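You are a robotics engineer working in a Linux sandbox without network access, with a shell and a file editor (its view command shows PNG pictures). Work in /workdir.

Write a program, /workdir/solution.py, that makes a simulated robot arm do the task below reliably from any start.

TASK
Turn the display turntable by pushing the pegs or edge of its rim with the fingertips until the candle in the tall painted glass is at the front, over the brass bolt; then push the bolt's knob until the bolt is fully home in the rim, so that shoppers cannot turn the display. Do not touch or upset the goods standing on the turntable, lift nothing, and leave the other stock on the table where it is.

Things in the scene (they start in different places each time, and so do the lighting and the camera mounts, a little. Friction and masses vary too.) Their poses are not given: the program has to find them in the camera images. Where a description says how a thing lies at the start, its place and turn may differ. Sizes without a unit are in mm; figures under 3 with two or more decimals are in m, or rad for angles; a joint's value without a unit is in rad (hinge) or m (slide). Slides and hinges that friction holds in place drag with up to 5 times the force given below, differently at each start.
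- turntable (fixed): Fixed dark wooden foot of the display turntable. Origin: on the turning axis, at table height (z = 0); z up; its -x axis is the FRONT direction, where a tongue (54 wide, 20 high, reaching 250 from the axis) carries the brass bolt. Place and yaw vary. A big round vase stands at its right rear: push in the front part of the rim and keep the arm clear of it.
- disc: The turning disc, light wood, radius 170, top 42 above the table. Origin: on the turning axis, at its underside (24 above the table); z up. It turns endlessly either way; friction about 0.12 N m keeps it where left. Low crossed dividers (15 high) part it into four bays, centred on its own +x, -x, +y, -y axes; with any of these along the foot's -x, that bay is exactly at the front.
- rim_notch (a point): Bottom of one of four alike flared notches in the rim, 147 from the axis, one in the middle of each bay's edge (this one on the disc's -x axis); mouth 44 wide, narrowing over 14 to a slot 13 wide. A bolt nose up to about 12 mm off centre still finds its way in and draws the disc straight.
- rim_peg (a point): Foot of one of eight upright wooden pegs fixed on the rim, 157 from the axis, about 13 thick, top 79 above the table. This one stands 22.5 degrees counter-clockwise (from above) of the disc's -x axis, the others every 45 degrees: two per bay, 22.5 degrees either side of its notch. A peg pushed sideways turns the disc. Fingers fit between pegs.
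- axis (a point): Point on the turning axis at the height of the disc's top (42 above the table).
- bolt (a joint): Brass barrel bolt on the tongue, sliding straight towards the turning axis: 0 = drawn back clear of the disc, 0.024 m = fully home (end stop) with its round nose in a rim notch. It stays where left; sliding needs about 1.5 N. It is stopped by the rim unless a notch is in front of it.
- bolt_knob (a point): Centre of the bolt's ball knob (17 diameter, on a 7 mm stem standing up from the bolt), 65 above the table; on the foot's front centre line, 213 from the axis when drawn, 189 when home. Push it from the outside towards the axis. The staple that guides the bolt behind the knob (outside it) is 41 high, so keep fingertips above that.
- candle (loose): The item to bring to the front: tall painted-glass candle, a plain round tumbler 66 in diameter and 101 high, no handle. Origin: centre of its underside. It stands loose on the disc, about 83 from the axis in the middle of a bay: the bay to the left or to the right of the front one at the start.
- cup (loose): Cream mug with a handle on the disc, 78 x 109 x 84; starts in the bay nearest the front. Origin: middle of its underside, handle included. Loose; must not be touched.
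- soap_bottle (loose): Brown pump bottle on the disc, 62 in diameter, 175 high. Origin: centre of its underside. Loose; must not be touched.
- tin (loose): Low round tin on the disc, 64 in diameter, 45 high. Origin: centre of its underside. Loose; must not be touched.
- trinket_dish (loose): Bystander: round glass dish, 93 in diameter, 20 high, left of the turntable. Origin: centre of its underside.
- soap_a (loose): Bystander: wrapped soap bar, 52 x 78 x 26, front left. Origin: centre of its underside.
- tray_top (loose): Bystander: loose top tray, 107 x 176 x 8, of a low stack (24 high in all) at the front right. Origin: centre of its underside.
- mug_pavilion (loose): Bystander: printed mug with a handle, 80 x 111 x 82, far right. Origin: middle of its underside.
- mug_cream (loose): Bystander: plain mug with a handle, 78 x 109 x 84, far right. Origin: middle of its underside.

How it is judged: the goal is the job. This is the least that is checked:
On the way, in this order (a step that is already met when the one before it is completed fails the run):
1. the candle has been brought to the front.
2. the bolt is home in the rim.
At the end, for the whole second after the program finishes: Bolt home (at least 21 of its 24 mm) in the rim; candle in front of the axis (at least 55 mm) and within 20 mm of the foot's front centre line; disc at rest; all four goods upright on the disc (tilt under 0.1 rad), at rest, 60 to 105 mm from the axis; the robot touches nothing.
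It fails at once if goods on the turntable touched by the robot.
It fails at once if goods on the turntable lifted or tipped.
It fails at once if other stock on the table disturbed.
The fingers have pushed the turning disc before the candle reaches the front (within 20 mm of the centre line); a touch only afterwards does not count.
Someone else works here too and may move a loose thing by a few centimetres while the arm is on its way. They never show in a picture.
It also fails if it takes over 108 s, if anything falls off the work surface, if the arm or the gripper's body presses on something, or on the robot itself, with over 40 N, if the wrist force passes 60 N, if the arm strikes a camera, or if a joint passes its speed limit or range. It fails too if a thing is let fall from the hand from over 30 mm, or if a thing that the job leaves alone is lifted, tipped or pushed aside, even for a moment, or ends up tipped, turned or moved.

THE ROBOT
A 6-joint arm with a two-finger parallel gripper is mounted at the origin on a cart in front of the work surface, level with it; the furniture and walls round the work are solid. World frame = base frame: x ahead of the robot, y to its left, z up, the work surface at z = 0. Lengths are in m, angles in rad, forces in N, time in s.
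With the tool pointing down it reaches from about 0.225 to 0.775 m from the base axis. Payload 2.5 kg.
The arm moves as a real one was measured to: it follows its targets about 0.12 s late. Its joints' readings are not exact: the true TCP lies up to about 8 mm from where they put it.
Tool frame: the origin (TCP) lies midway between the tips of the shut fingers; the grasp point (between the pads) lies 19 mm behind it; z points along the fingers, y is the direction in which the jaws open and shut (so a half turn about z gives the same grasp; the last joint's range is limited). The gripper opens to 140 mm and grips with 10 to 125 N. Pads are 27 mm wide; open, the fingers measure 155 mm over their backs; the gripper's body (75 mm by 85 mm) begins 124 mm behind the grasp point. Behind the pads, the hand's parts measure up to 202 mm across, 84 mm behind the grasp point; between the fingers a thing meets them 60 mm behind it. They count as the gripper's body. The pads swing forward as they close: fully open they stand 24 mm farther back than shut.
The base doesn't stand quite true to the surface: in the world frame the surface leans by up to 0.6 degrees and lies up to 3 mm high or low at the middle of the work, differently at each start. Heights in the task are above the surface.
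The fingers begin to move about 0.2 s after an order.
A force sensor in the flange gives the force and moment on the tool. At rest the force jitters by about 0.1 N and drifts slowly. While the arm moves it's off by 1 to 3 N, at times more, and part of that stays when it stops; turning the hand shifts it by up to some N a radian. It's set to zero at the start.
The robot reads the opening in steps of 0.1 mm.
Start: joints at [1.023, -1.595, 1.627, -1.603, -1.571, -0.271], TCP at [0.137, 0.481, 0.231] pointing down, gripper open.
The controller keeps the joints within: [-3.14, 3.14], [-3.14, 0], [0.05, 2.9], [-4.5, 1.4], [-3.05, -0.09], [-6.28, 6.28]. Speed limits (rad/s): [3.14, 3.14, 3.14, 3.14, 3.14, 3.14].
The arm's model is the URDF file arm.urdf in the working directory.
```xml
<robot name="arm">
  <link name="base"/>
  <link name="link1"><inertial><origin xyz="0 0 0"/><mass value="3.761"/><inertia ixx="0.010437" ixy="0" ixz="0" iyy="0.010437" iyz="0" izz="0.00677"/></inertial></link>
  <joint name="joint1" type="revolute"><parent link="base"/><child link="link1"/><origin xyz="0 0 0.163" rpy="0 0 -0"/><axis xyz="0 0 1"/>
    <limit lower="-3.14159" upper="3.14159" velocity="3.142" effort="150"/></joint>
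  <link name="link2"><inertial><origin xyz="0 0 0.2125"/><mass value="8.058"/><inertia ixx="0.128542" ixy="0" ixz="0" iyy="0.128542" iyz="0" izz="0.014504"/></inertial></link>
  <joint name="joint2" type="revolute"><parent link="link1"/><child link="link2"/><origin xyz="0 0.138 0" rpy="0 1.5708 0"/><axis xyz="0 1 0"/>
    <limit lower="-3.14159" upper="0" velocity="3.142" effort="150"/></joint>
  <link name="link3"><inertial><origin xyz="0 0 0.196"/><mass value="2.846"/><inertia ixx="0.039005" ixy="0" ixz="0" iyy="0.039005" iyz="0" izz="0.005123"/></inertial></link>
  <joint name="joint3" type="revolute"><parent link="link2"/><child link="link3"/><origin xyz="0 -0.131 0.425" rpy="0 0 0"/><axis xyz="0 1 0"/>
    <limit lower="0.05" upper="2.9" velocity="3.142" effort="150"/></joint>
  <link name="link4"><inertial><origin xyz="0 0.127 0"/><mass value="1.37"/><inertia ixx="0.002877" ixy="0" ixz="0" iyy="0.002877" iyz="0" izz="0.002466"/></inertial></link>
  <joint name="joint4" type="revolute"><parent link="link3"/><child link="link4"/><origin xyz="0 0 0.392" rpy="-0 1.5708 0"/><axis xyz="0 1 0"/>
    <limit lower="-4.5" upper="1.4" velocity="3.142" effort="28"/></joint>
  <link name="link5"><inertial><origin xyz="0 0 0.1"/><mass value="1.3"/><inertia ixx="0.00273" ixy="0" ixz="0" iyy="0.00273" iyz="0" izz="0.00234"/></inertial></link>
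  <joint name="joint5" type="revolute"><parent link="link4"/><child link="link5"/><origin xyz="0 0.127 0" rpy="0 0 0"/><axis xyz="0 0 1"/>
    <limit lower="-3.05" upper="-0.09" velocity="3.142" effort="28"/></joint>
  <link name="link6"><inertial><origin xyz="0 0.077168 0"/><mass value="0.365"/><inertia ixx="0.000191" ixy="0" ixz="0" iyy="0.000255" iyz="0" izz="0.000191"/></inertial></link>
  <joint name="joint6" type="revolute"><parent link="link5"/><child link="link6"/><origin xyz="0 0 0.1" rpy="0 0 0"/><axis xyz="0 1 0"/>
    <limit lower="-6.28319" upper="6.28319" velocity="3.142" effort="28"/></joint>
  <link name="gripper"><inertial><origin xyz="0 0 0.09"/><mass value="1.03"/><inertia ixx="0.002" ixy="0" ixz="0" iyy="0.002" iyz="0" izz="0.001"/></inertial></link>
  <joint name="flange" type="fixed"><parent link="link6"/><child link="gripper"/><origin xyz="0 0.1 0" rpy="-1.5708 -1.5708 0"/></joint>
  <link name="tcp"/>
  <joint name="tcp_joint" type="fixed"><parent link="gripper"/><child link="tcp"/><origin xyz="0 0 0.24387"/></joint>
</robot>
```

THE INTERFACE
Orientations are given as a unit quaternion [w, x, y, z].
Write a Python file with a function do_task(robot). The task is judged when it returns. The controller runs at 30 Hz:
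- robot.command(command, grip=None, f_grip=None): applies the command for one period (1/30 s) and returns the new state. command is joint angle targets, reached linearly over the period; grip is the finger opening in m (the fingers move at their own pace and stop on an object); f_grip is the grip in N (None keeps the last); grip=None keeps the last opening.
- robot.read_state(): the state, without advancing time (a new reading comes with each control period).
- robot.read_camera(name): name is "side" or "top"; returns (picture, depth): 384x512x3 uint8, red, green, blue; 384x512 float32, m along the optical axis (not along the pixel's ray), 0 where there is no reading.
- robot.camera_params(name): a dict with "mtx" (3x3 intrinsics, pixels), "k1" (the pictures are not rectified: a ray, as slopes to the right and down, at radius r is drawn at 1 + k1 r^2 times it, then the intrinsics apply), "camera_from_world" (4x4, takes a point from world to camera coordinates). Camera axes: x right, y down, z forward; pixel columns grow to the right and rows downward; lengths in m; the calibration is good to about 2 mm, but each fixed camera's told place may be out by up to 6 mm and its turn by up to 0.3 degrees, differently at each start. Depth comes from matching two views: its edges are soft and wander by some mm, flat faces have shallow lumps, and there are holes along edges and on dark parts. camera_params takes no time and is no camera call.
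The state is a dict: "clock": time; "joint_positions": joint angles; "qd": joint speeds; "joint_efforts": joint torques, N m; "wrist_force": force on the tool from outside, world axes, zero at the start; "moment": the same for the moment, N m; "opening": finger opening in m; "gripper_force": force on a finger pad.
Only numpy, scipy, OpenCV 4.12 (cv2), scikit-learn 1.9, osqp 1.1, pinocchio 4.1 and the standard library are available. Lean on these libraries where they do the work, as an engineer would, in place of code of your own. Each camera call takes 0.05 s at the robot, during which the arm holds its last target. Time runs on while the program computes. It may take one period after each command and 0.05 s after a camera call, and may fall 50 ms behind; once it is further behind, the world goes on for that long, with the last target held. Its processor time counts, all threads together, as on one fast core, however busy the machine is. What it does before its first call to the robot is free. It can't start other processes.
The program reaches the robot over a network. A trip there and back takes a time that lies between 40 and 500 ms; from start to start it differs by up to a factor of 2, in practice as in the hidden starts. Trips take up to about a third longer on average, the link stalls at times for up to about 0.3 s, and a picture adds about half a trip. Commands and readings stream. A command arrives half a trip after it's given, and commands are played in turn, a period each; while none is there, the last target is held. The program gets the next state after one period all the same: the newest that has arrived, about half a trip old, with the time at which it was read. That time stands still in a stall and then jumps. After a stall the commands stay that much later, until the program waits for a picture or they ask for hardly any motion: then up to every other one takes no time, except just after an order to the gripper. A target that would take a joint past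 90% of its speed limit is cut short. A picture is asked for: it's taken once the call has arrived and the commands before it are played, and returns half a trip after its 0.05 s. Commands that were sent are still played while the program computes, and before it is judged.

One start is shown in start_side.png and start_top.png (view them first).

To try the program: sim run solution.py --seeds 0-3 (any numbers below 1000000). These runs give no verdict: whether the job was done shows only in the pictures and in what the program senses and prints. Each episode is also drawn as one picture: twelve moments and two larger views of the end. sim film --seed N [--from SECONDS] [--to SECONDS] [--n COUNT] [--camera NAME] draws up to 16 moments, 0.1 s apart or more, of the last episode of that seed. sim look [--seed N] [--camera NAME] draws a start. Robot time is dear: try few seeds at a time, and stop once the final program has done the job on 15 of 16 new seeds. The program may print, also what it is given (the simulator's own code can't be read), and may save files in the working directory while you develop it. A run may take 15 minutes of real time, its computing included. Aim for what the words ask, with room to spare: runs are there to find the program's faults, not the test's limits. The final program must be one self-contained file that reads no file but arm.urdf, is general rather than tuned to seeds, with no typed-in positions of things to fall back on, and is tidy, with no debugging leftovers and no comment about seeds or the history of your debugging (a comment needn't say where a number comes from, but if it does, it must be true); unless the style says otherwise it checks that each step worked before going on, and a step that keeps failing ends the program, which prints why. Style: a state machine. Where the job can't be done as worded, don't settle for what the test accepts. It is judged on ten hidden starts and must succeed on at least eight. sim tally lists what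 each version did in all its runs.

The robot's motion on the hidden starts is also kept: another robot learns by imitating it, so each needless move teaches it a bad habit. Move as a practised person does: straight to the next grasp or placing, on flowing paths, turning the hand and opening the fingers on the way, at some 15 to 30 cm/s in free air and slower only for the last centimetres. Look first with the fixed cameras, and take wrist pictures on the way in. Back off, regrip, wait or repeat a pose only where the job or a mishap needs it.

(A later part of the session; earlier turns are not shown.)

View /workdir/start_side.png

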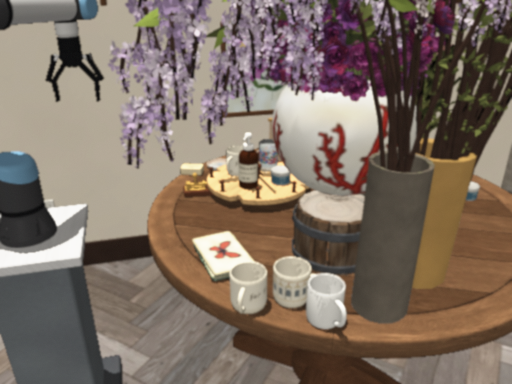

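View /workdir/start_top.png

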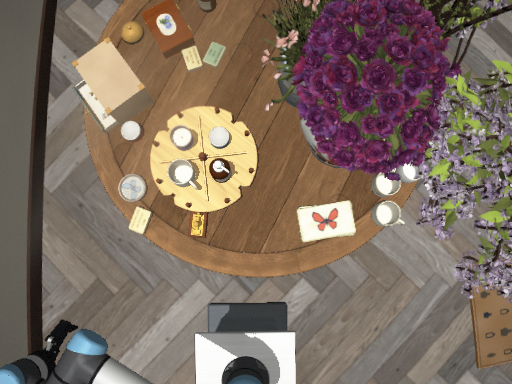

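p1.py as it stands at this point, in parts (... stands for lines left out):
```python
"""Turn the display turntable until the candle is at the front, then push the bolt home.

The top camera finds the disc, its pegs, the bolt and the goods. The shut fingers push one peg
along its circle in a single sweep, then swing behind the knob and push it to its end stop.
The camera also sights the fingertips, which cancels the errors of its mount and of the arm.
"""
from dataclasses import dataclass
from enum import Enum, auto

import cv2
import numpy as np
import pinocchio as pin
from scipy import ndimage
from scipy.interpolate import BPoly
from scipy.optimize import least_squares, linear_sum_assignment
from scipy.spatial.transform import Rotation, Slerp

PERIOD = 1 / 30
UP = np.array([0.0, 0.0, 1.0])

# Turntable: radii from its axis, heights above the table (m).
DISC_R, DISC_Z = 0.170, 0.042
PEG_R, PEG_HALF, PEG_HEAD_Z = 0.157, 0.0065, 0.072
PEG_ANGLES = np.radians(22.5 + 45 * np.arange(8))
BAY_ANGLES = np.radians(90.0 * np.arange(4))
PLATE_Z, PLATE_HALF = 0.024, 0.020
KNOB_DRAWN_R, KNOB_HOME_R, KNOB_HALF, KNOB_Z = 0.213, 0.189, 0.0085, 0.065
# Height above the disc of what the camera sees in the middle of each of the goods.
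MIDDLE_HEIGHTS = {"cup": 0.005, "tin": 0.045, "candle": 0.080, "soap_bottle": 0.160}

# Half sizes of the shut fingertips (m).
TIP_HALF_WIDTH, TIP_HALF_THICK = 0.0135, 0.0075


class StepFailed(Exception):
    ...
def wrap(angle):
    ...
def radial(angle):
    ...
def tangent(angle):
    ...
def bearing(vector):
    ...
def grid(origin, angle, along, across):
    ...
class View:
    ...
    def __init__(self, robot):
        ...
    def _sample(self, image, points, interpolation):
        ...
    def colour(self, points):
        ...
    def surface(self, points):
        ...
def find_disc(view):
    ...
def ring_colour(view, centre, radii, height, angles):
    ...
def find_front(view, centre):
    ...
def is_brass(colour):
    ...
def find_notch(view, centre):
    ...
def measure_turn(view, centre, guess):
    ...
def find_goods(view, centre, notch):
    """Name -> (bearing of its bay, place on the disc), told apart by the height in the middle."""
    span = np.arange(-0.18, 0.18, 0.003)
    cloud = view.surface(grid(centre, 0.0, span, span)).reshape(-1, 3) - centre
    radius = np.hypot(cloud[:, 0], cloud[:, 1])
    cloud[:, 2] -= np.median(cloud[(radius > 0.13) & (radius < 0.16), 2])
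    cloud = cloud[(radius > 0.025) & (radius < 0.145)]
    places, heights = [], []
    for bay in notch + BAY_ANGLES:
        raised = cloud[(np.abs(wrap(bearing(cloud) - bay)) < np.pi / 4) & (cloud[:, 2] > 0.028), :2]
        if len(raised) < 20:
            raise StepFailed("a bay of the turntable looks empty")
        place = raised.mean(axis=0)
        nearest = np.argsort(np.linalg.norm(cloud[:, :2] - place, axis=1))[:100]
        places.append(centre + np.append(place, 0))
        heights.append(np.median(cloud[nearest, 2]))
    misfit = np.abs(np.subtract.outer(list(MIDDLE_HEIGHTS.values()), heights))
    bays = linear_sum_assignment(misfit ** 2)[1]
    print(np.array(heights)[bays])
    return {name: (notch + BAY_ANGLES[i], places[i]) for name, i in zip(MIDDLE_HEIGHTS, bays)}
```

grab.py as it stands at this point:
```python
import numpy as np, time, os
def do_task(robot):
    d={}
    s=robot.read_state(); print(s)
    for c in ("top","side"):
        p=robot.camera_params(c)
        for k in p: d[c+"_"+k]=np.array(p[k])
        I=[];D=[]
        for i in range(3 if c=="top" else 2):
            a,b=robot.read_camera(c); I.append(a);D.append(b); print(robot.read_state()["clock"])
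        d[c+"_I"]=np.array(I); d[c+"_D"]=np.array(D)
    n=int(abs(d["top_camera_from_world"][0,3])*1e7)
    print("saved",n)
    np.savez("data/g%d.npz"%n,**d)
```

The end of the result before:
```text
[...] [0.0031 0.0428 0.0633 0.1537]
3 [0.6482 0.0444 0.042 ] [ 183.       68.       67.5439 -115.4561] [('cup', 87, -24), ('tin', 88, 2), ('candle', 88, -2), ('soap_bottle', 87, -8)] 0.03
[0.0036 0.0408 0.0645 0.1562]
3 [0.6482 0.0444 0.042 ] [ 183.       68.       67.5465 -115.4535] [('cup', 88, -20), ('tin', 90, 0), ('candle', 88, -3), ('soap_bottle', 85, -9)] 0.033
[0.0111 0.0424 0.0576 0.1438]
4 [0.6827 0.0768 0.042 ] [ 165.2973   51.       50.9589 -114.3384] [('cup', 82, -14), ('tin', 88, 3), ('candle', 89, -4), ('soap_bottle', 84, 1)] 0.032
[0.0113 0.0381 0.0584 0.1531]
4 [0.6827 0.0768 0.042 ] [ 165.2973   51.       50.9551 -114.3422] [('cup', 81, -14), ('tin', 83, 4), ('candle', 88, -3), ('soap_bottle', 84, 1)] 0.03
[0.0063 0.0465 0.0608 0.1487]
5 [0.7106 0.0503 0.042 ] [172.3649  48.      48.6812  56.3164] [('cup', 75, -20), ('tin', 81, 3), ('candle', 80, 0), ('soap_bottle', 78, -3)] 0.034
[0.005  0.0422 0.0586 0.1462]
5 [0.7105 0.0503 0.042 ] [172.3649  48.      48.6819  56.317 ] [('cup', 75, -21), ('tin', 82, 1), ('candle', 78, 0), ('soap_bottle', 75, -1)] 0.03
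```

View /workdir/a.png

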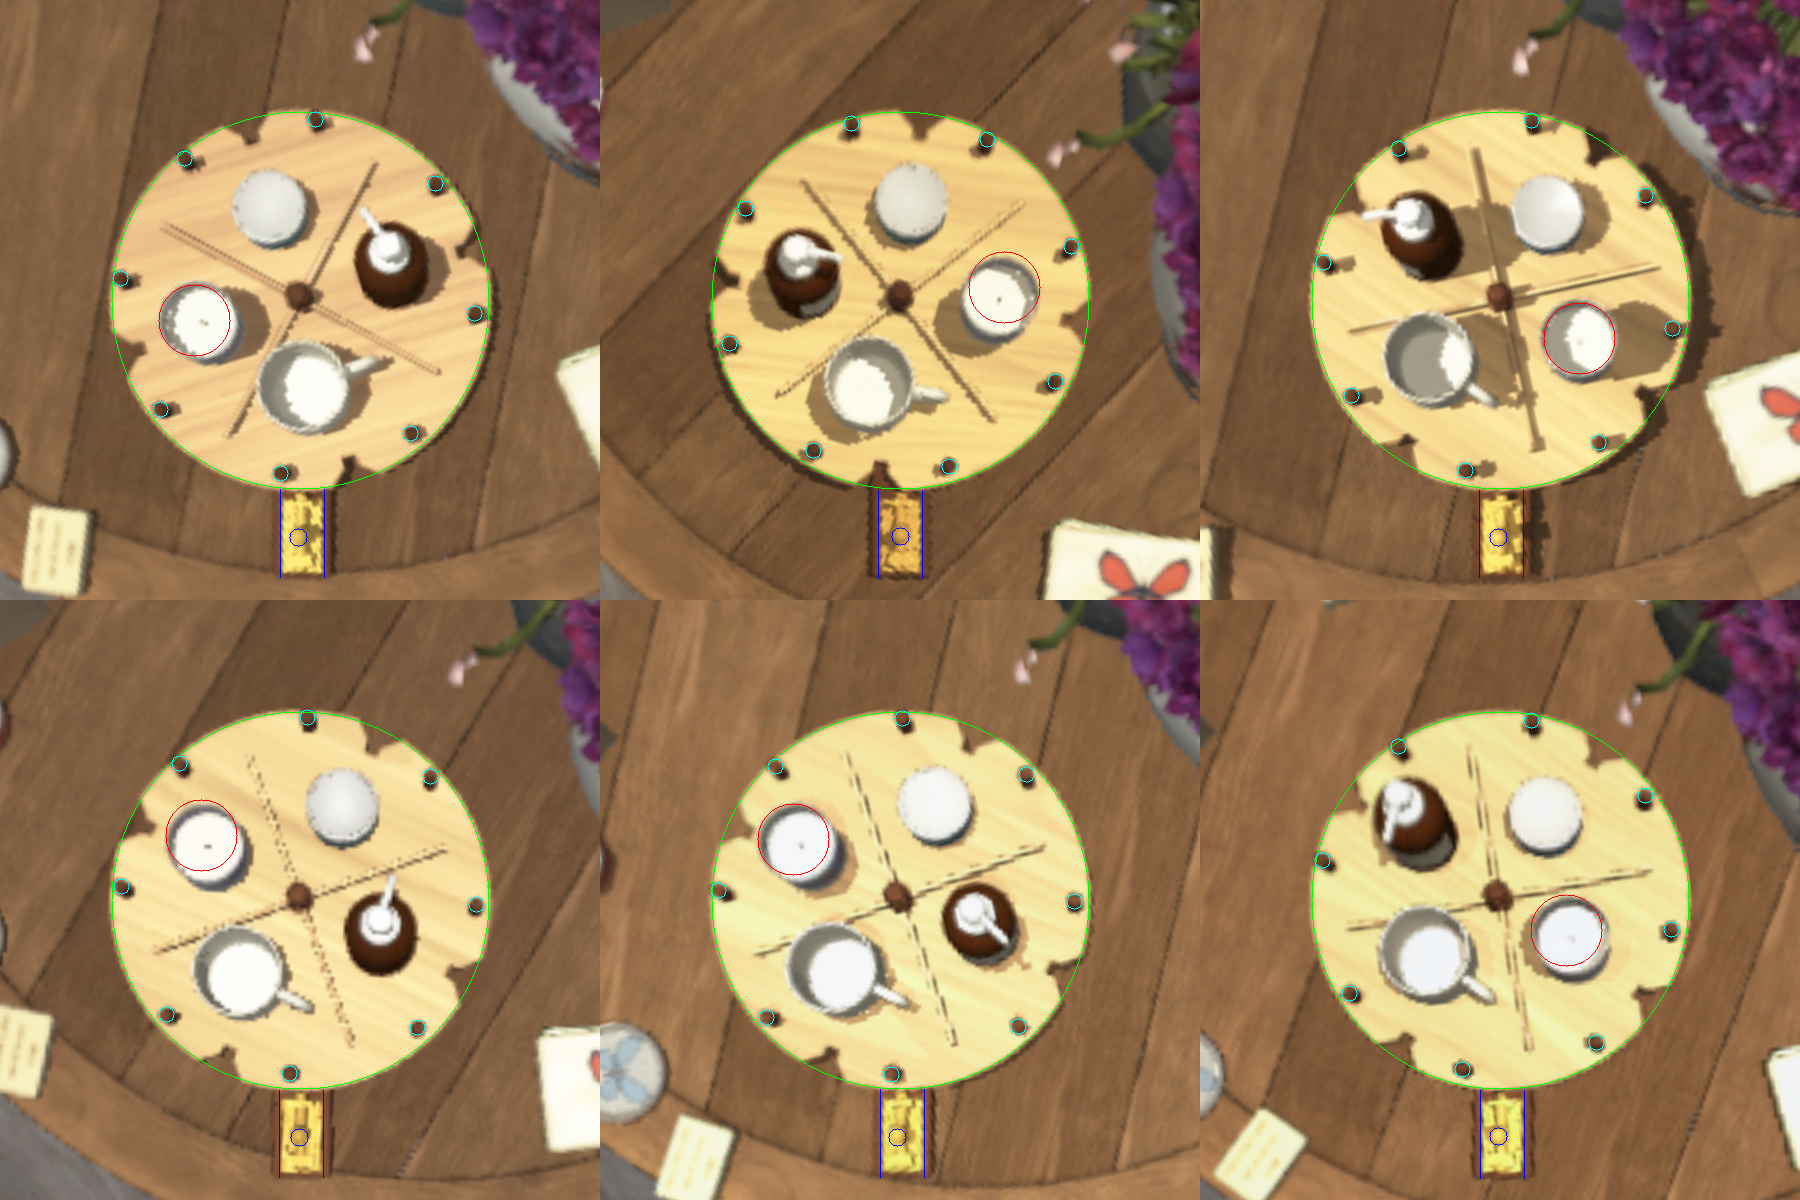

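```bash
cd /workdir; python3 - <<'E'
s=open("p1.py").read()
s=s.replace('"candle": 0.080, "soap_bottle": 0.160','"candle": 0.062, "soap_bottle": 0.150')
s=s.replace("import least_squares, linear_sum_assignment","import least_squares").replace("from enum import Enum, auto\n","from enum import Enum, auto\nfrom itertools import permutations\n")
i=s.index("    misfit = np.abs(np.subtract")
s=s[:i]+'''    layouts = [dict(zip(MIDDLE_HEIGHTS, order)) for order in permutations(range(4))]
    best = min((bays for bays in layouts if (bays["candle"] - bays["cup"]) % 2),
               key=lambda bays: sum((heights[i] - MIDDLE_HEIGHTS[n]) ** 2 for n, i in bays.items()))
    return {name: (notch + BAY_ANGLES[i], places[i]) for name, i in best.items()}


def sight_fingertips(view, tip, rotation):
    return np.zeros(3)
'''
open("p1.py","w").write(s)
E
cat > p2.py <<'E'


# -------------------------------------------------------------------------------- motion

FREE_SPEED, SWEEP_SPEED, TOUCH_SPEED = 0.28, 0.15, 0.04
BOLT_SPEED, SEATING_SPEED = 0.025, 0.007
FREE_ACCEL, SWEEP_ACCEL = 0.6, 0.25
TURN_LEVER = 0.11  # m of path that count the same as one radian of the hand's turn


def hand_rotation(heading, lean, spin):
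    """Fingers down, the hand leaning towards `heading`; at spin 0 the jaws lie across it."""
    return Rotation.from_euler("ZYZ", np.stack(
        np.broadcast_arrays(heading, np.pi + lean, spin), axis=-1))


@dataclass
class Path:
    """Closely spaced fingertip poses, each with its top speed."""
    points: np.ndarray
    rotations: Rotation
    speeds: np.ndarray

    @classmethod
    def curve(cls, controls, first, last, speed, turn_between=(0.0, 1.0)):
        """Bezier curve; the hand turns from `first` to `last` over the given part of it."""
        share = np.linspace(0, 1, 150)
        points = BPoly(np.array(controls)[:, None], [0, 1])(share)
        turn = np.interp(share, turn_between, [0, 1])
        rotations = Slerp([0, 1], Rotation.concatenate([first, last]))(turn ** 2 * (3 - 2 * turn))
        return cls(points, rotations, np.full(len(share), speed))

    def __add__(self, other):
        return Path(np.vstack([self.points, other.points[1:]]),
                    Rotation.concatenate([self.rotations, other.rotations[1:]]),
                    np.append(self.speeds, other.speeds[1:]))

    def timed(self, accel):
        """One pose per control period, from rest to rest, slowing for bends."""
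        moves = np.diff(self.points, axis=0)
        turns = (self.rotations[1:] * self.rotations[:-1].inv()).as_rotvec()
        steps = np.hstack([moves, TURN_LEVER * turns])
        lengths = np.linalg.norm(steps, axis=1) + 1e-9
        bends = np.linalg.norm(np.diff(steps / lengths[:, None], axis=0), axis=1) / lengths[1:]
        limit = np.minimum(self.speeds ** 2, np.pad(accel / (bends + 1e-9), 1))
        gain = 2 * accel * np.append(0, np.cumsum(lengths))
        limit = np.minimum.accumulate(limit - gain) + gain
        limit = np.minimum.accumulate((limit + gain)[::-1])[::-1] - gain
        speeds = np.sqrt(np.maximum(limit, 1e-12))
        times = np.append(0, np.cumsum(2 * lengths / (speeds[1:] + speeds[:-1])))
        ticks = np.linspace(0, times[-1], int(times[-1] / PERIOD) + 2)[1:]
        points = np.column_stack([np.interp(ticks, times, axis) for axis in self.points.T])
        return zip(points, Slerp(times, self.rotations)(ticks).as_matrix())


class Arm:
    """Streams fingertip paths to the robot, fingers shut, and watches the wrist force."""

    def __init__(self, robot):
        self.model = pin.buildModelFromUrdf("arm.urdf")
        self.data = self.model.createData()
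        self.frame = self.model.getFrameId("tcp")
        self.robot = robot
        self.state = robot.read_state()
        self.target = np.array(self.state["joint_positions"])
        self.offset = np.zeros(3)  # where the camera sees the tips, less where the joints put them

    def _pose(self, joints):
        pin.framesForwardKinematics(self.model, self.data, np.asarray(joints))
        placement = self.data.oMf[self.frame]
        return placement.translation + self.offset, Rotation.from_matrix(placement.rotation.copy())

    def commanded(self):
        return self._pose(self.target)

    def measured(self):
        return self._pose(self.state["joint_positions"])

    @property
    def force(self):
        return np.array(self.state["wrist_force"])

    def _solve(self, point, matrix):
        goal, joints = pin.SE3(matrix, point - self.offset), self.target.copy()
        for _ in range(10):
            pin.framesForwardKinematics(self.model, self.data, joints)
            error = pin.log6(self.data.oMf[self.frame].actInv(goal)).vector
            if np.linalg.norm(error) < 1e-6:
                break
            jacobian = pin.computeFrameJacobian(self.model, self.data, joints, self.frame)
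            joints += np.linalg.lstsq(jacobian, error, rcond=1e-3)[0]
        room = np.minimum(joints - self.model.lowerPositionLimit,
                          self.model.upperPositionLimit - joints)
        too_fast = np.abs(joints - self.target) > 0.9 * self.model.velocityLimit * PERIOD
        if np.linalg.norm(error) > 1e-4 or room.min() < 0.03 or too_fast.any():
            raise StepFailed("the path is beyond the arm's reach or speed")
        return joints

    def hold(self, duration):
        for _ in range(round(duration / PERIOD)):
            self.state = self.robot.command(self.target, grip=0.0, f_grip=60.0)

    def follow(self, path, accel=FREE_ACCEL, force_limit=20.0):
        """Run along the path; False if a force over the limit stopped it early."""
        start_force = self.force
        for point, matrix in path.timed(accel):
            self.target = self._solve(point, matrix)
            self.hold(PERIOD)
            if np.linalg.norm(self.force - start_force) > force_limit:
                return False
        return True

    def look(self):
        """Picture with the arm at its target."""
        self.hold(0.1)
        view = View(self.robot)
        self.state = self.robot.read_state()
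        return view


# ------------------------------------------------------------------------- state machine

PEG_LEAN, KNOB_LEAN = np.radians(25), np.radians(12)
HEADING_SHARE = 0.7  # the hand follows this share of the peg's swing, which keeps it off the vase
PEG_TIP_Z, KNOB_TIP_Z = 0.063, 0.054
ALIGNED = np.radians(1.8)
MAX_TRIES = 3


class State(Enum):
    SURVEY = auto()
    REACH_RIM = auto()
    TURN = auto()
    CHECK_TURN = auto()
    PUSH_BOLT = auto()
    WITHDRAW = auto()
    CHECK_RESULT = auto()
    DONE = auto()


class Job:
    """One method per state; each returns the next state or raises StepFailed."""

    def __init__(self, robot):
        self.arm = Arm(robot)
        self.robot = robot

    def survey(self):
        view = View(self.robot)
        self.centre = find_disc(view)
        self.front = find_front(view, self.centre)
        notch = measure_turn(view, self.centre, find_notch(view, self.centre))
        self.bay = find_goods(view, self.centre, notch)["candle"][0]
        return State.REACH_RIM

    def rim_poses(self, pegs):
        """Fingertip pose(s) touching the trailing side of a peg at the given bearing(s)."""
        to_base = bearing(-self.centre)
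        heading = to_base + HEADING_SHARE * wrap(pegs - to_base)
        points = (self.centre + PEG_R * radial(pegs) + (PEG_TIP_Z - DISC_Z) * UP
                  - self.sense * (PEG_HALF + TIP_HALF_THICK) * tangent(heading))
        return points, hand_rotation(heading, PEG_LEAN, self.spin)

    def reach_rim(self):
        turn = wrap(self.front - self.bay)
        self.sense = np.sign(turn)
        middle = bearing(-self.centre) - np.radians(8)
        self.peg = PEG_ANGLES[np.argmin(np.abs(wrap(self.bay + PEG_ANGLES + turn / 2 - middle)))]
        here, held = self.arm.commanded()
        gap = self.bay + self.peg - self.sense * np.radians(12)
        self.spin = min((0.0, np.pi), key=lambda spin: (
            hand_rotation(gap + turn / 2, 0, spin) * held.inv()).magnitude())
        point, rotation = self.rim_poses(gap)
        hover = point + 0.012 * radial(gap) + 0.03 * UP
        outside = hover + 0.07 * radial(gap) + 0.08 * UP
        if not self.arm.follow(Path.curve([here, outside, hover], held, rotation, FREE_SPEED)):
            raise StepFailed("the hand met something on its way to the rim")
        view = self.arm.look()
        self.arm.offset += sight_fingertips(view, *self.arm.measured())
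        return State.TURN

    def turn(self):
        here, held = self.arm.commanded()
        start = self.bay + self.peg
        swing = np.linspace(-np.radians(3), self.sense * wrap(self.front - self.bay), 200)
        points, rotations = self.rim_poses(start + self.sense * swing)
        sweep = Path(points, rotations, np.where(swing < np.radians(2), TOUCH_SPEED, SWEEP_SPEED))
        onward = (points[1] - points[0]) / np.linalg.norm(points[1] - points[0])
        dip = Path.curve([here, points[0] - 0.02 * onward, points[0]], held, rotations[0], SWEEP_SPEED)
        if not self.arm.follow(dip + sweep, SWEEP_ACCEL):
            raise StepFailed("the disc resists turning")
        return State.CHECK_TURN

    def check_turn(self):
        view = self.arm.look()
        self.bay = measure_turn(view, self.centre, self.front)
        print("left", np.degrees(self.sense * wrap(self.front - self.bay)))
        if abs(wrap(self.front - self.bay)) > np.radians(3.5):
            return State.DONE
        return State.PUSH_BOLT

    def knob_touch(self, radius):
        """Fingertip point at which the back of the finger touches the knob at this radius."""
        reach = ((KNOB_HALF + TIP_HALF_THICK) / np.cos(KNOB_LEAN)
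                 - (KNOB_Z - KNOB_TIP_Z) * np.tan(KNOB_LEAN))
        return self.centre + (radius + reach) * radial(self.front) + (KNOB_TIP_Z - DISC_Z) * UP

    def push_bolt(self):
        here, held = self.arm.commanded()
        out = radial(self.front)
        rotation = min((hand_rotation(self.front, KNOB_LEAN, spin) for spin in (-np.pi / 2, np.pi / 2)),
                       key=lambda option: (option * held.inv()).magnitude())
        behind, nearly, beyond = (self.knob_touch(r) for r in (
            KNOB_DRAWN_R + 0.006, KNOB_HOME_R + 0.003, KNOB_HOME_R - 0.014))
        side = bearing(here - self.centre)
        clear = here + 0.04 * UP + 0.04 * radial(side) - self.sense * 0.01 * tangent(side)
        path = (Path.curve([here, clear, behind + 0.035 * out + 0.06 * UP, behind + 0.025 * out, behind],
                           held, rotation, 0.2, turn_between=(0.1, 0.85))
                + Path.curve([behind, nearly], rotation, rotation, BOLT_SPEED)
                + Path.curve([nearly, beyond], rotation, rotation, SEATING_SPEED))
        print("free", self.arm.follow(path, force_limit=16.0))
        print("short", (self.arm.measured()[0] - self.knob_touch(KNOB_HOME_R)) @ out)
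        return State.WITHDRAW

    def withdraw(self):
        here, held = self.arm.commanded()
        out = radial(bearing(here - self.centre))
        self.arm.follow(Path.curve([here, here + 0.03 * out, here + 0.06 * out + 0.05 * UP],
                                   held, held, FREE_SPEED), force_limit=np.inf)
        return State.CHECK_RESULT

    def check_result(self):
        view = self.arm.look()
        print("end", np.degrees(wrap(measure_turn(view, self.centre, self.front) - self.front)))
        return State.DONE


def do_task(robot):
    job = Job(robot)
    state = State.SURVEY
    while state is not State.DONE:
        print(state, job.arm.state["clock"])
        state = getattr(job, state.name.lower())()
E
cat > rec.py <<'E'


_inner = do_task
class _Rec:
    def __init__(s, r): s.r=r; s.log=[]; s.pics=[]
    def command(s,q,**k):
        st=s.r.command(q,**k); s.log.append(np.r_[st["clock"],q,st["joint_positions"],st["wrist_force"],st["opening"]]); return st
    def read_state(s): return s.r.read_state()
    def camera_params(s,n): return s.r.camera_params(n)
    def read_camera(s,n):
        a=s.r.read_camera(n); st=s.r.read_state(); s.pics.append((a[0],a[1],st["joint_positions"],st["clock"])); return a
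def do_task(robot):
    r=_Rec(robot)
    try: _inner(r)
    finally:
        d={c+"_"+k:np.array(v) for c in("top","side") for k,v in robot.camera_params(c).items()}
        n=int(abs(d["top_camera_from_world"][0,3])*1e7); print("saved",n)
        sd=robot.read_camera("side")
        np.savez("data/r%d.npz"%n,log=np.array(r.log),top_I=[p[0] for p in r.pics],top_D=[p[1] for p in r.pics],Q=[p[2] for p in r.pics],T=[p[3] for p in r.pics],side_I=[sd[0]],side_D=[sd[1]],**d)
E
cat > dry.py <<'E'
import sys,numpy as np,importlib
np.set_printoptions(precision=3,suppress=True,linewidth=160)
exec(open("solution.py").read())
class R:
    def __init__(s,d): s.d=d;s.q=np.array([1.0227,-1.5945,1.6272,-1.6035,-1.5708,-0.2713]);s.t=0;s.Q=[s.q]
    def read_camera(s,n): return s.d["top_I"][0],s.d["top_D"][0]
    def camera_params(s,n): return {k:s.d["top_"+k] for k in("mtx","k1","camera_from_world")}
    def read_state(s): return dict(clock=s.t,joint_positions=s.q,wrist_force=np.zeros(3),opening=0.,qd=np.zeros(6))
    def command(s,q,**k): s.q=q.copy();s.t+=1/30;s.Q.append(s.q);return s.read_state()
for sd in range(6):
    r=R(np.load(f"data/s{sd}.npz"));j=Job(r);j.survey();T=[]
    j.reach_rim();T+=[r.t];j.turn();T+=[r.t];n=len(r.Q);j.push_bolt();T+=[r.t];j.withdraw()
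    Q=np.array(r.Q);print(sd,np.array(T),"peg",np.degrees(wrap(np.array([j.bay,j.front])+j.peg-np.pi)),"\n v",abs(np.diff(Q,axis=0)).max(0)*30,"a",abs(np.diff(Q,2,axis=0)).max(0)*900,"\n",Q.min(0),Q.max(0))
E
cat p1.py p2.py > solution.py; python3 dry.py
```

```text
free True
short -0.014000001353119773
0 [ 2.667  5.767 11.1  ] peg [-22.171  50.703] 
 v [0.818 0.555 0.406 0.664 0.605 1.127] a [3.532 2.45  1.734 2.532 2.839 4.051] 
 [-0.661 -1.82   1.627 -2.714 -1.797 -1.345] [ 1.023 -1.494  2.388 -1.603 -1.152  0.515]
free True
short -0.014000007485100332
1 [ 3.333  6.633 11.967] peg [ 31.194 -52.135] 
 v [0.866 0.585 0.454 0.616 0.502 1.083] a [3.302 2.265 2.184 2.606 2.224 3.923] 
 [-0.669 -1.987  1.627 -2.717 -1.884 -1.353] [ 1.023 -1.351  2.331 -1.603 -1.167  0.91 ]
free True
short -0.01400000114206017
2 [ 3.3    6.067 11.233] peg [ 20.187 -36.5  ] 
 v [0.939 0.61  0.458 0.745 0.523 1.403] a [2.437 2.551 2.487 2.817 1.416 6.151] 
 [-0.741 -2.072  1.627 -2.712 -1.76  -1.326] [ 1.023 -1.545  2.392 -1.603 -1.182  1.625]
free True
short -0.014000005072029977
3 [ 2.7    6.633 11.967] peg [-44.956  70.5  ] 
 v [0.672 0.685 0.554 0.667 0.532 1.308] a [2.605 2.372 2.005 2.915 2.215 4.33 ] 
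 [-0.686 -1.972  1.627 -2.708 -1.933 -1.954] [ 1.023 -1.365  2.43  -1.603 -1.135  0.947]
free True
short -0.01400000097433424
4 [ 2.733  6.667 12.   ] peg [-61.541  52.797] 
 v [0.78  0.526 0.588 0.705 0.598 1.093] a [3.374 2.631 1.78  2.421 2.814 3.092] 
 [-0.566 -1.762  1.422 -2.717 -1.982 -4.441] [ 1.023 -1.119  2.343 -1.603 -1.159 -0.271]
free True
short -0.0139999993735846
5 [ 3.267  6.033 11.2  ] peg [ 26.181 -30.135] 
 v [0.828 0.574 0.414 0.69  0.49  1.416] a [2.72  2.356 2.402 2.507 1.36  6.137] 
 [-0.59  -1.958  1.627 -2.717 -1.745 -1.241] [ 1.023 -1.453  2.282 -1.603 -1.192  1.598]
```

```bash
cd /workdir; cat solution.py rec.py > dev.py; sim run dev.py --seeds 2-3; ls pics
```

```text
seed 2: ran (12.73 s)
  peaks (forces smoothed over 0.04 s; joint_speed as a share of its limit): {'wrist_N': 41.3, 'joint_speed': 0.44}
  printed:
    State.SURVEY 0.0
    State.REACH_RIM 0.0
    State.TURN 3.85
    State.CHECK_TURN 6.6083
    left -1.6230711258909412
    State.PUSH_BOLT 7.0917
    free False
    short 0.00821292374671555
    State.WITHDRAW 9.95
    State.CHECK_RESULT 10.7167
    end -0.6731255406719296
    saved 226372
seed 3: ran (14.07 s)
  peaks (forces smoothed over 0.04 s; joint_speed as a share of its limit): {'wrist_N': 39.24, 'joint_speed': 0.41}
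  printed:
    State.SURVEY 0.0
    State.REACH_RIM 0.0
    State.TURN 3.325
    State.CHECK_TURN 7.2583
    left -2.8298771268084852
    State.PUSH_BOLT 7.7167
    free False
    short 0.002718537909848621
    State.WITHDRAW 11.0833
    State.CHECK_RESULT 11.8667
    end 0.5495337918487576
    saved 350227
seed 2 drawn, picture: /workdir/pics/film_8_2.png
seed 3 drawn, picture: /workdir/pics/film_8_3.png
2 run
film_8_2.png
film_8_3.png
```

View /workdir/pics/film_8_3.png

```bash
cd /workdir; cat > an.py <<'E'
import sys,numpy as np
np.set_printoptions(precision=2,suppress=True,linewidth=160)
exec(open("solution.py").read())
class R:
    def __init__(s,d,i=0): s.d=d;s.i=i
    def read_camera(s,n): return s.d["top_I"][s.i],s.d["top_D"][s.i]
    def camera_params(s,n): return {k:s.d["top_"+k] for k in("mtx","k1","camera_from_world")}
    def read_state(s): return dict(joint_positions=s.d["Q"][s.i],clock=0,wrist_force=np.zeros(3))
E
cat > a1.py <<'E'
from an import *
rows=[]
for n in sys.argv[1:]:
    d=dict(np.load(f"data/r{n}.npz"));j=Job(R(d));j.survey();row=[]
    for i in(1,2,-1):
        v=View(R(d,i));p,r=j.arm._pose(d["Q"][i]);h=bearing(-r.as_matrix()[:,2])
        sp=np.arange(-.06,.06,.0002)
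        c=v.colour(grid(p,h,sp,sp));im=c.astype(np.uint8)[...,::-1].copy();cv2.drawMarker(im,(300,300),(0,255,0));row.append(im)
        print(c[330,180:420:15].astype(int).tolist())
    rows.append(np.hstack(row))
    L=d["log"];o=radial(j.front);t=tangent(j.front)
    for l in L[L[:,0]>d["T"][2]+1.5][::2]:
        pc=j.arm._pose(l[1:7])[0]-j.centre;pm=j.arm._pose(l[7:13])[0]-j.centre
        print(np.array([l[0],pc@o*1e3,pm@o*1e3,pm[2]*1e3+42,l[13:16]@o,l[13:16]@t,l[15],l[16]*1e3]))
    print(np.linalg.norm(L[L[:,0]<d["T"][2]+1.5][::4,13:16],axis=1))
cv2.imwrite("a.png",np.vstack(rows))
E
python3 a1.py 226372 350227
```

View /workdir/a.png

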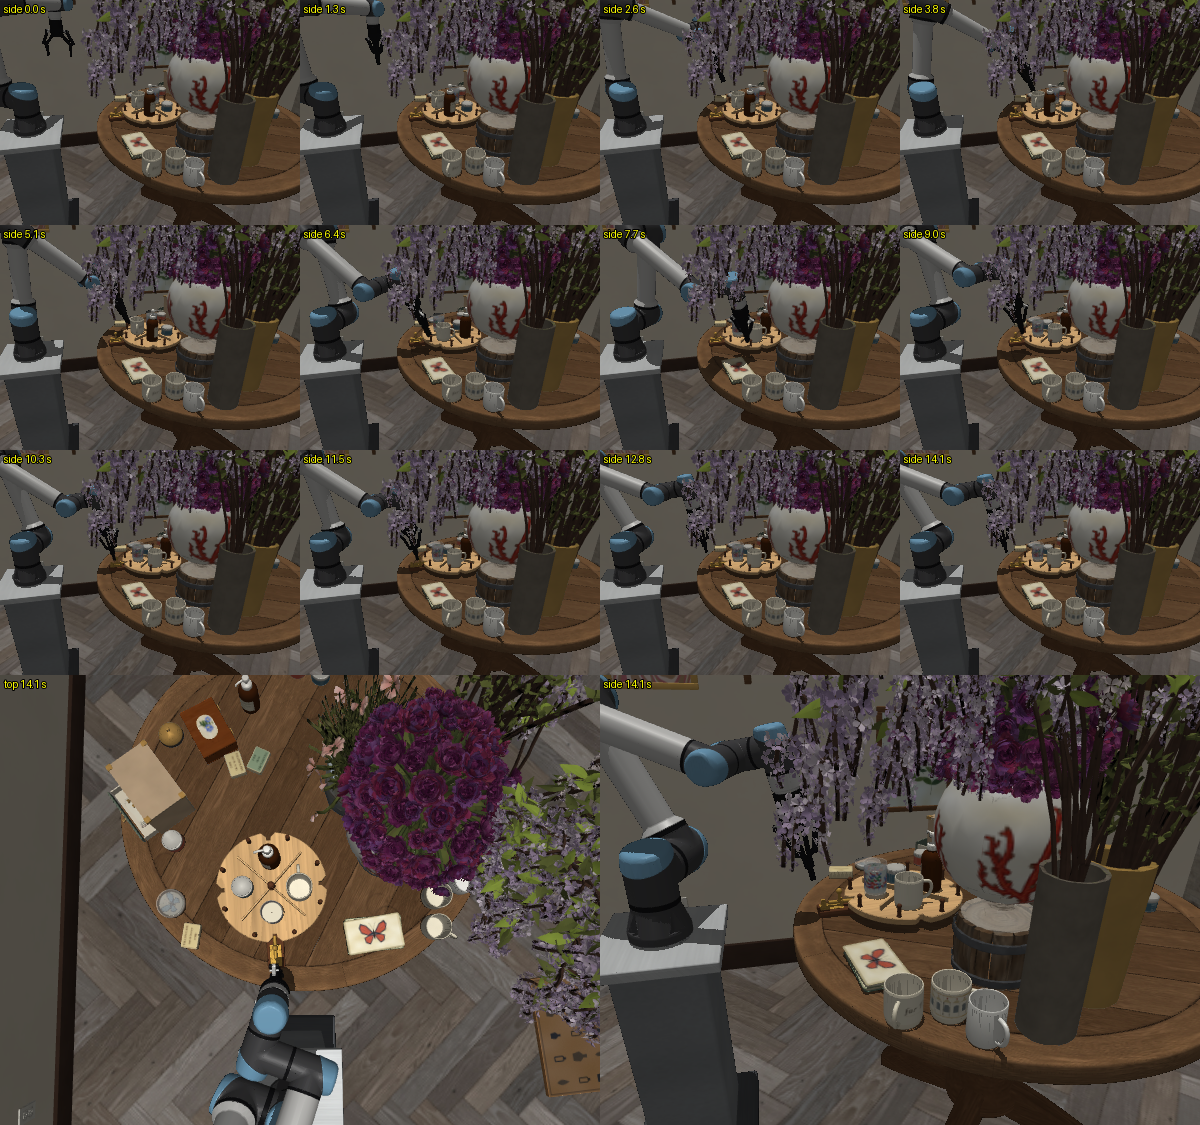

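```text
[[171, 139, 92], [133, 105, 70], [113, 90, 62], [119, 92, 61], [87, 64, 44], [73, 54, 37], [39, 32, 27], [23, 23, 25], [27, 27, 29], [25, 28, 29], [23, 24, 26], [15, 16, 17], [23, 22, 23], [22, 21, 22], [30, 25, 22], [83, 63, 45]]
[[34, 32, 31], [32, 31, 31], [26, 25, 26], [21, 19, 22], [15, 16, 16], [18, 18, 19], [20, 20, 21], [13, 14, 14], [17, 19, 18], [40, 35, 27], [187, 155, 105], [190, 159, 108], [213, 187, 129], [196, 169, 115], [154, 123, 82], [155, 123, 82]]
[[15, 16, 15], [18, 17, 18], [16, 14, 16], [11, 14, 12], [12, 14, 13], [9, 12, 12], [8, 11, 12], [11, 10, 12], [13, 14, 13], [11, 11, 13], [22, 19, 17], [37, 29, 24], [85, 64, 45], [145, 107, 72], [163, 122, 80], [167, 125, 83]]
[  8.62 238.47 247.97  69.94   2.32   0.36  -0.29   0.  ]
[  8.68 234.18 247.32  66.23   2.09  -0.26  -0.18   0.  ]
[  8.76 232.1  245.48  62.05   2.52  -0.12  -0.76   0.  ]
[  8.82 230.44 242.6   58.66   2.72   0.04  -0.05   0.  ]
[  8.85 228.78 241.15  57.52   3.13  -0.38   0.12   0.  ]
[  8.96 227.12 235.22  54.62   4.94  -0.53   0.23  -0.  ]
[  9.02 225.46 233.11  54.11   5.04   0.14   0.97  -0.  ]
[  9.07 223.79 231.35  53.95   5.26  -0.4    0.98  -0.  ]
[  9.14 222.13 229.55  53.9    4.35   0.43   0.44  -0.  ]
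[  9.22 220.47 227.62  53.9    4.61  -0.15   0.06  -0.  ]
[  9.28 218.81 226.16  53.9    4.07  -0.16   0.21  -0.  ]
[  9.33 217.15 224.7   53.9    4.7   -0.16   0.47  -0.  ]
[  9.38 215.49 223.46  53.9    5.46  -0.08   0.98  -0.  ]
[  9.45 213.83 221.79  53.9    4.93  -0.2    0.56  -0.  ]
[  9.56 212.17 219.1   53.9    4.81   0.24   0.87  -0.  ]
[  9.62 210.51 217.65  53.9    4.99  -0.36   0.53  -0.  ]
[  9.62 208.85 217.65  53.9    4.99  -0.36   0.53  -0.  ]
[  9.72 207.19 215.34  53.8    7.47  -0.38   3.23  -0.  ]
[  9.82 205.88 212.84  53.85   5.    -0.41  -0.81  -0.  ]
[  9.86 205.41 212.26  53.83   8.45  -0.44   2.16  -0.  ]
[  9.95 204.95 211.23  53.41  18.92  -0.16   7.88  -0.  ]
[ 10.01 206.18 210.49  53.12  26.06  -0.15  10.01  -0.  ]
[ 10.07 209.86 209.75  52.68  33.41   0.13  13.31  -0.  ]
[ 10.16 215.86 209.05  52.46  39.72  -0.37  12.5   -0.  ]
[ 10.2  223.82 209.02  52.11  39.98  -0.01  15.16  -0.  ]
[ 10.28 233.08 209.13  52.02  37.48  -0.53  13.24  -0.  ]
[ 10.36 242.93 210.81  52.22  15.6   -1.1   -6.72  -0.  ]
[ 10.4  250.94 212.29  52.91   5.39  -0.06  -5.07  -0.  ]
[ 10.48 256.78 217.63  56.37   1.59  -0.04  -1.43  -0.  ]
[ 10.56 260.89 226.47  60.96   1.41  -0.32  -1.53  -0.  ]
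[ 10.62 263.5  235.48  67.73   1.51  -0.64  -1.51  -0.  ]
[ 10.68 264.69 241.99  74.11   1.79  -1.32  -1.3   -0.  ]
[ 10.76 264.95 251.12  84.77   2.56  -0.77  -0.7   -0.  ]
[ 10.82 264.95 256.56  92.1    2.75   0.36  -0.26   0.  ]
[0.41 0.34 0.71 1.49 1.32 1.78 0.73 1.08 1.46 1.36 1.3  1.5  1.24 1.82 0.19 0.42 1.66 1.61 1.52 2.66 1.61 0.72 2.2  2.15 1.78 1.76 1.98 2.54 1.44 1.46 1.36
 1.91 1.12 1.9  2.42 1.42 1.56 3.76 2.63 4.01 3.55 4.26 3.4  3.23 2.42 1.72 1.94 3.43 2.67 1.29 1.2  3.31 3.16 2.15 1.67 2.46 1.31 1.69]
[[107, 77, 54], [97, 70, 49], [58, 46, 32], [28, 25, 22], [19, 22, 21], [19, 18, 20], [17, 16, 17], [17, 16, 21], [15, 14, 17], [18, 16, 19], [17, 16, 17], [32, 26, 21], [46, 35, 24], [50, 38, 27], [48, 35, 27], [48, 35, 25]]
[[248, 223, 160], [249, 224, 161], [249, 225, 161], [249, 226, 164], [248, 225, 162], [246, 219, 156], [245, 217, 153], [244, 215, 152], [159, 136, 98], [33, 29, 26], [18, 18, 19], [20, 19, 23], [19, 19, 23], [28, 26, 26], [72, 59, 45], [205, 166, 116]]
[[137, 101, 70], [137, 102, 70], [95, 72, 51], [42, 35, 30], [36, 34, 34], [131, 130, 129], [154, 154, 153], [148, 148, 147], [73, 74, 73], [25, 25, 26], [16, 17, 18], [14, 14, 16], [12, 13, 14], [10, 11, 11], [15, 15, 17], [19, 18, 17]]
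[  9.23 244.91 217.32  86.65  -0.4    0.27  -0.49  -0.  ]
[  9.32 244.06 226.71  82.96   0.72   1.7   -0.1   -0.  ]
[  9.37 241.16 231.86  80.15   0.9    0.26   0.09  -0.  ]
[  9.44 236.43 238.26  75.23   1.14  -0.21   0.02  -0.  ]
[  9.49 233.11 241.27  71.72   0.63  -0.23   0.59  -0.  ]
[  9.54 231.41 243.13  68.22   0.59  -0.22   0.16  -0.  ]
[  9.59 229.75 243.88  64.9    1.66  -0.24   0.32  -0.  ]
[  9.71 228.08 241.23  58.29   1.51   0.33  -0.08  -0.  ]
[  9.78 226.42 237.3   55.54   0.61  -0.33  -0.75  -0.  ]
[  9.84 224.76 234.61  54.57   0.56   0.17  -0.61  -0.  ]
[  9.92 223.09 232.05  54.13   0.77   0.1   -0.17  -0.  ]
[  9.98 221.43 230.19  54.02   0.76   0.55  -0.41  -0.  ]
[ 10.05 219.77 228.55  53.94   3.07  -0.36   0.02  -0.  ]
[ 10.11 218.1  227.12  53.9    2.89  -0.37   0.21  -0.  ]
[ 10.18 216.44 225.24  53.91   2.95   0.1    0.82  -0.  ]
[ 10.25 214.78 223.56  53.93   3.22   0.67   0.24  -0.  ]
[ 10.29 213.11 222.52  53.93   2.78   0.87   0.9   -0.  ]
[ 10.35 211.45 221.06  53.93   3.44   0.38   0.55  -0.  ]
[ 10.43 209.79 218.98  53.93   4.    -0.31   0.48  -0.  ]
[ 10.49 208.12 217.51  53.94   4.11   0.27   1.62  -0.  ]
[ 10.56 206.46 215.85  53.94   3.    -0.51   0.93  -0.  ]
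[ 10.62 205.67 214.41  53.94   4.9    0.61   1.52  -0.  ]
[ 10.68 205.2  212.93  53.85   7.9    0.22   3.86  -0.  ]
[ 10.75 204.74 211.24  53.89   5.14   0.3    2.46  -0.  ]
[ 10.82 204.27 209.48  53.94   3.19  -0.03   1.9   -0.  ]
[ 10.91 203.81 207.25  53.96   3.49   0.23   2.17  -0.  ]
[ 10.98 203.34 206.36  53.86   9.05  -0.     6.1   -0.  ]
[ 11.02 202.88 206.12  53.87  11.23  -0.02   8.03  -0.  ]
[ 11.08 202.41 205.74  53.81  14.67  -0.36  10.89  -0.  ]
[ 11.14 203.64 205.44  53.78  17.71  -0.    13.36  -0.14]
[ 11.22 207.32 205.08  53.74  22.15  -0.13  16.79  -0.14]
[ 11.31 213.33 204.67  53.69  26.65  -0.42  20.7   -0.14]
[ 11.37 221.28 204.42  53.66  29.76  -0.85  23.88  -0.14]
[ 11.43 230.55 204.24  53.64  31.53  -0.68  25.05  -0.14]
[ 11.52 240.4  205.17  53.75  18.82  -0.43  13.3   -0.14]
[ 11.57 248.41 206.86  54.02   3.51  -0.27  -0.15  -0.  ]
[ 11.62 254.25 209.65  54.86  -1.02   0.28  -0.66  -0.  ]
[ 11.68 258.35 215.9   56.9   -0.56   0.01  -1.81  -0.  ]
[ 11.76 260.97 225.05  61.72  -0.46   0.28  -1.83  -0.  ]
[ 11.83 262.16 235.15  69.88   0.27  -0.    -1.84  -0.  ]
[ 11.91 262.41 244.34  79.59  -0.36   0.31  -0.81  -0.  ]
[ 11.98 262.41 251.5   88.65   0.18  -0.55  -1.17  -0.  ]
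[0.27 0.33 0.81 1.21 2.56 1.23 1.98 0.78 1.2  1.05 0.75 2.29 2.57 0.85 1.65 1.25 1.24 2.17 1.51 1.71 1.94 2.12 2.14 1.25 1.86 1.88 1.69 1.65 2.25 1.25 0.72
 1.56 1.26 1.76 1.18 1.46 0.91 1.21 1.48 0.72 0.95 0.85 0.97 2.14 0.94 1.61 1.95 0.61 0.91 1.99 1.23 0.91 0.71 0.6  1.57 2.3  1.51 0.93 1.39 1.64 2.06 1.72]
```

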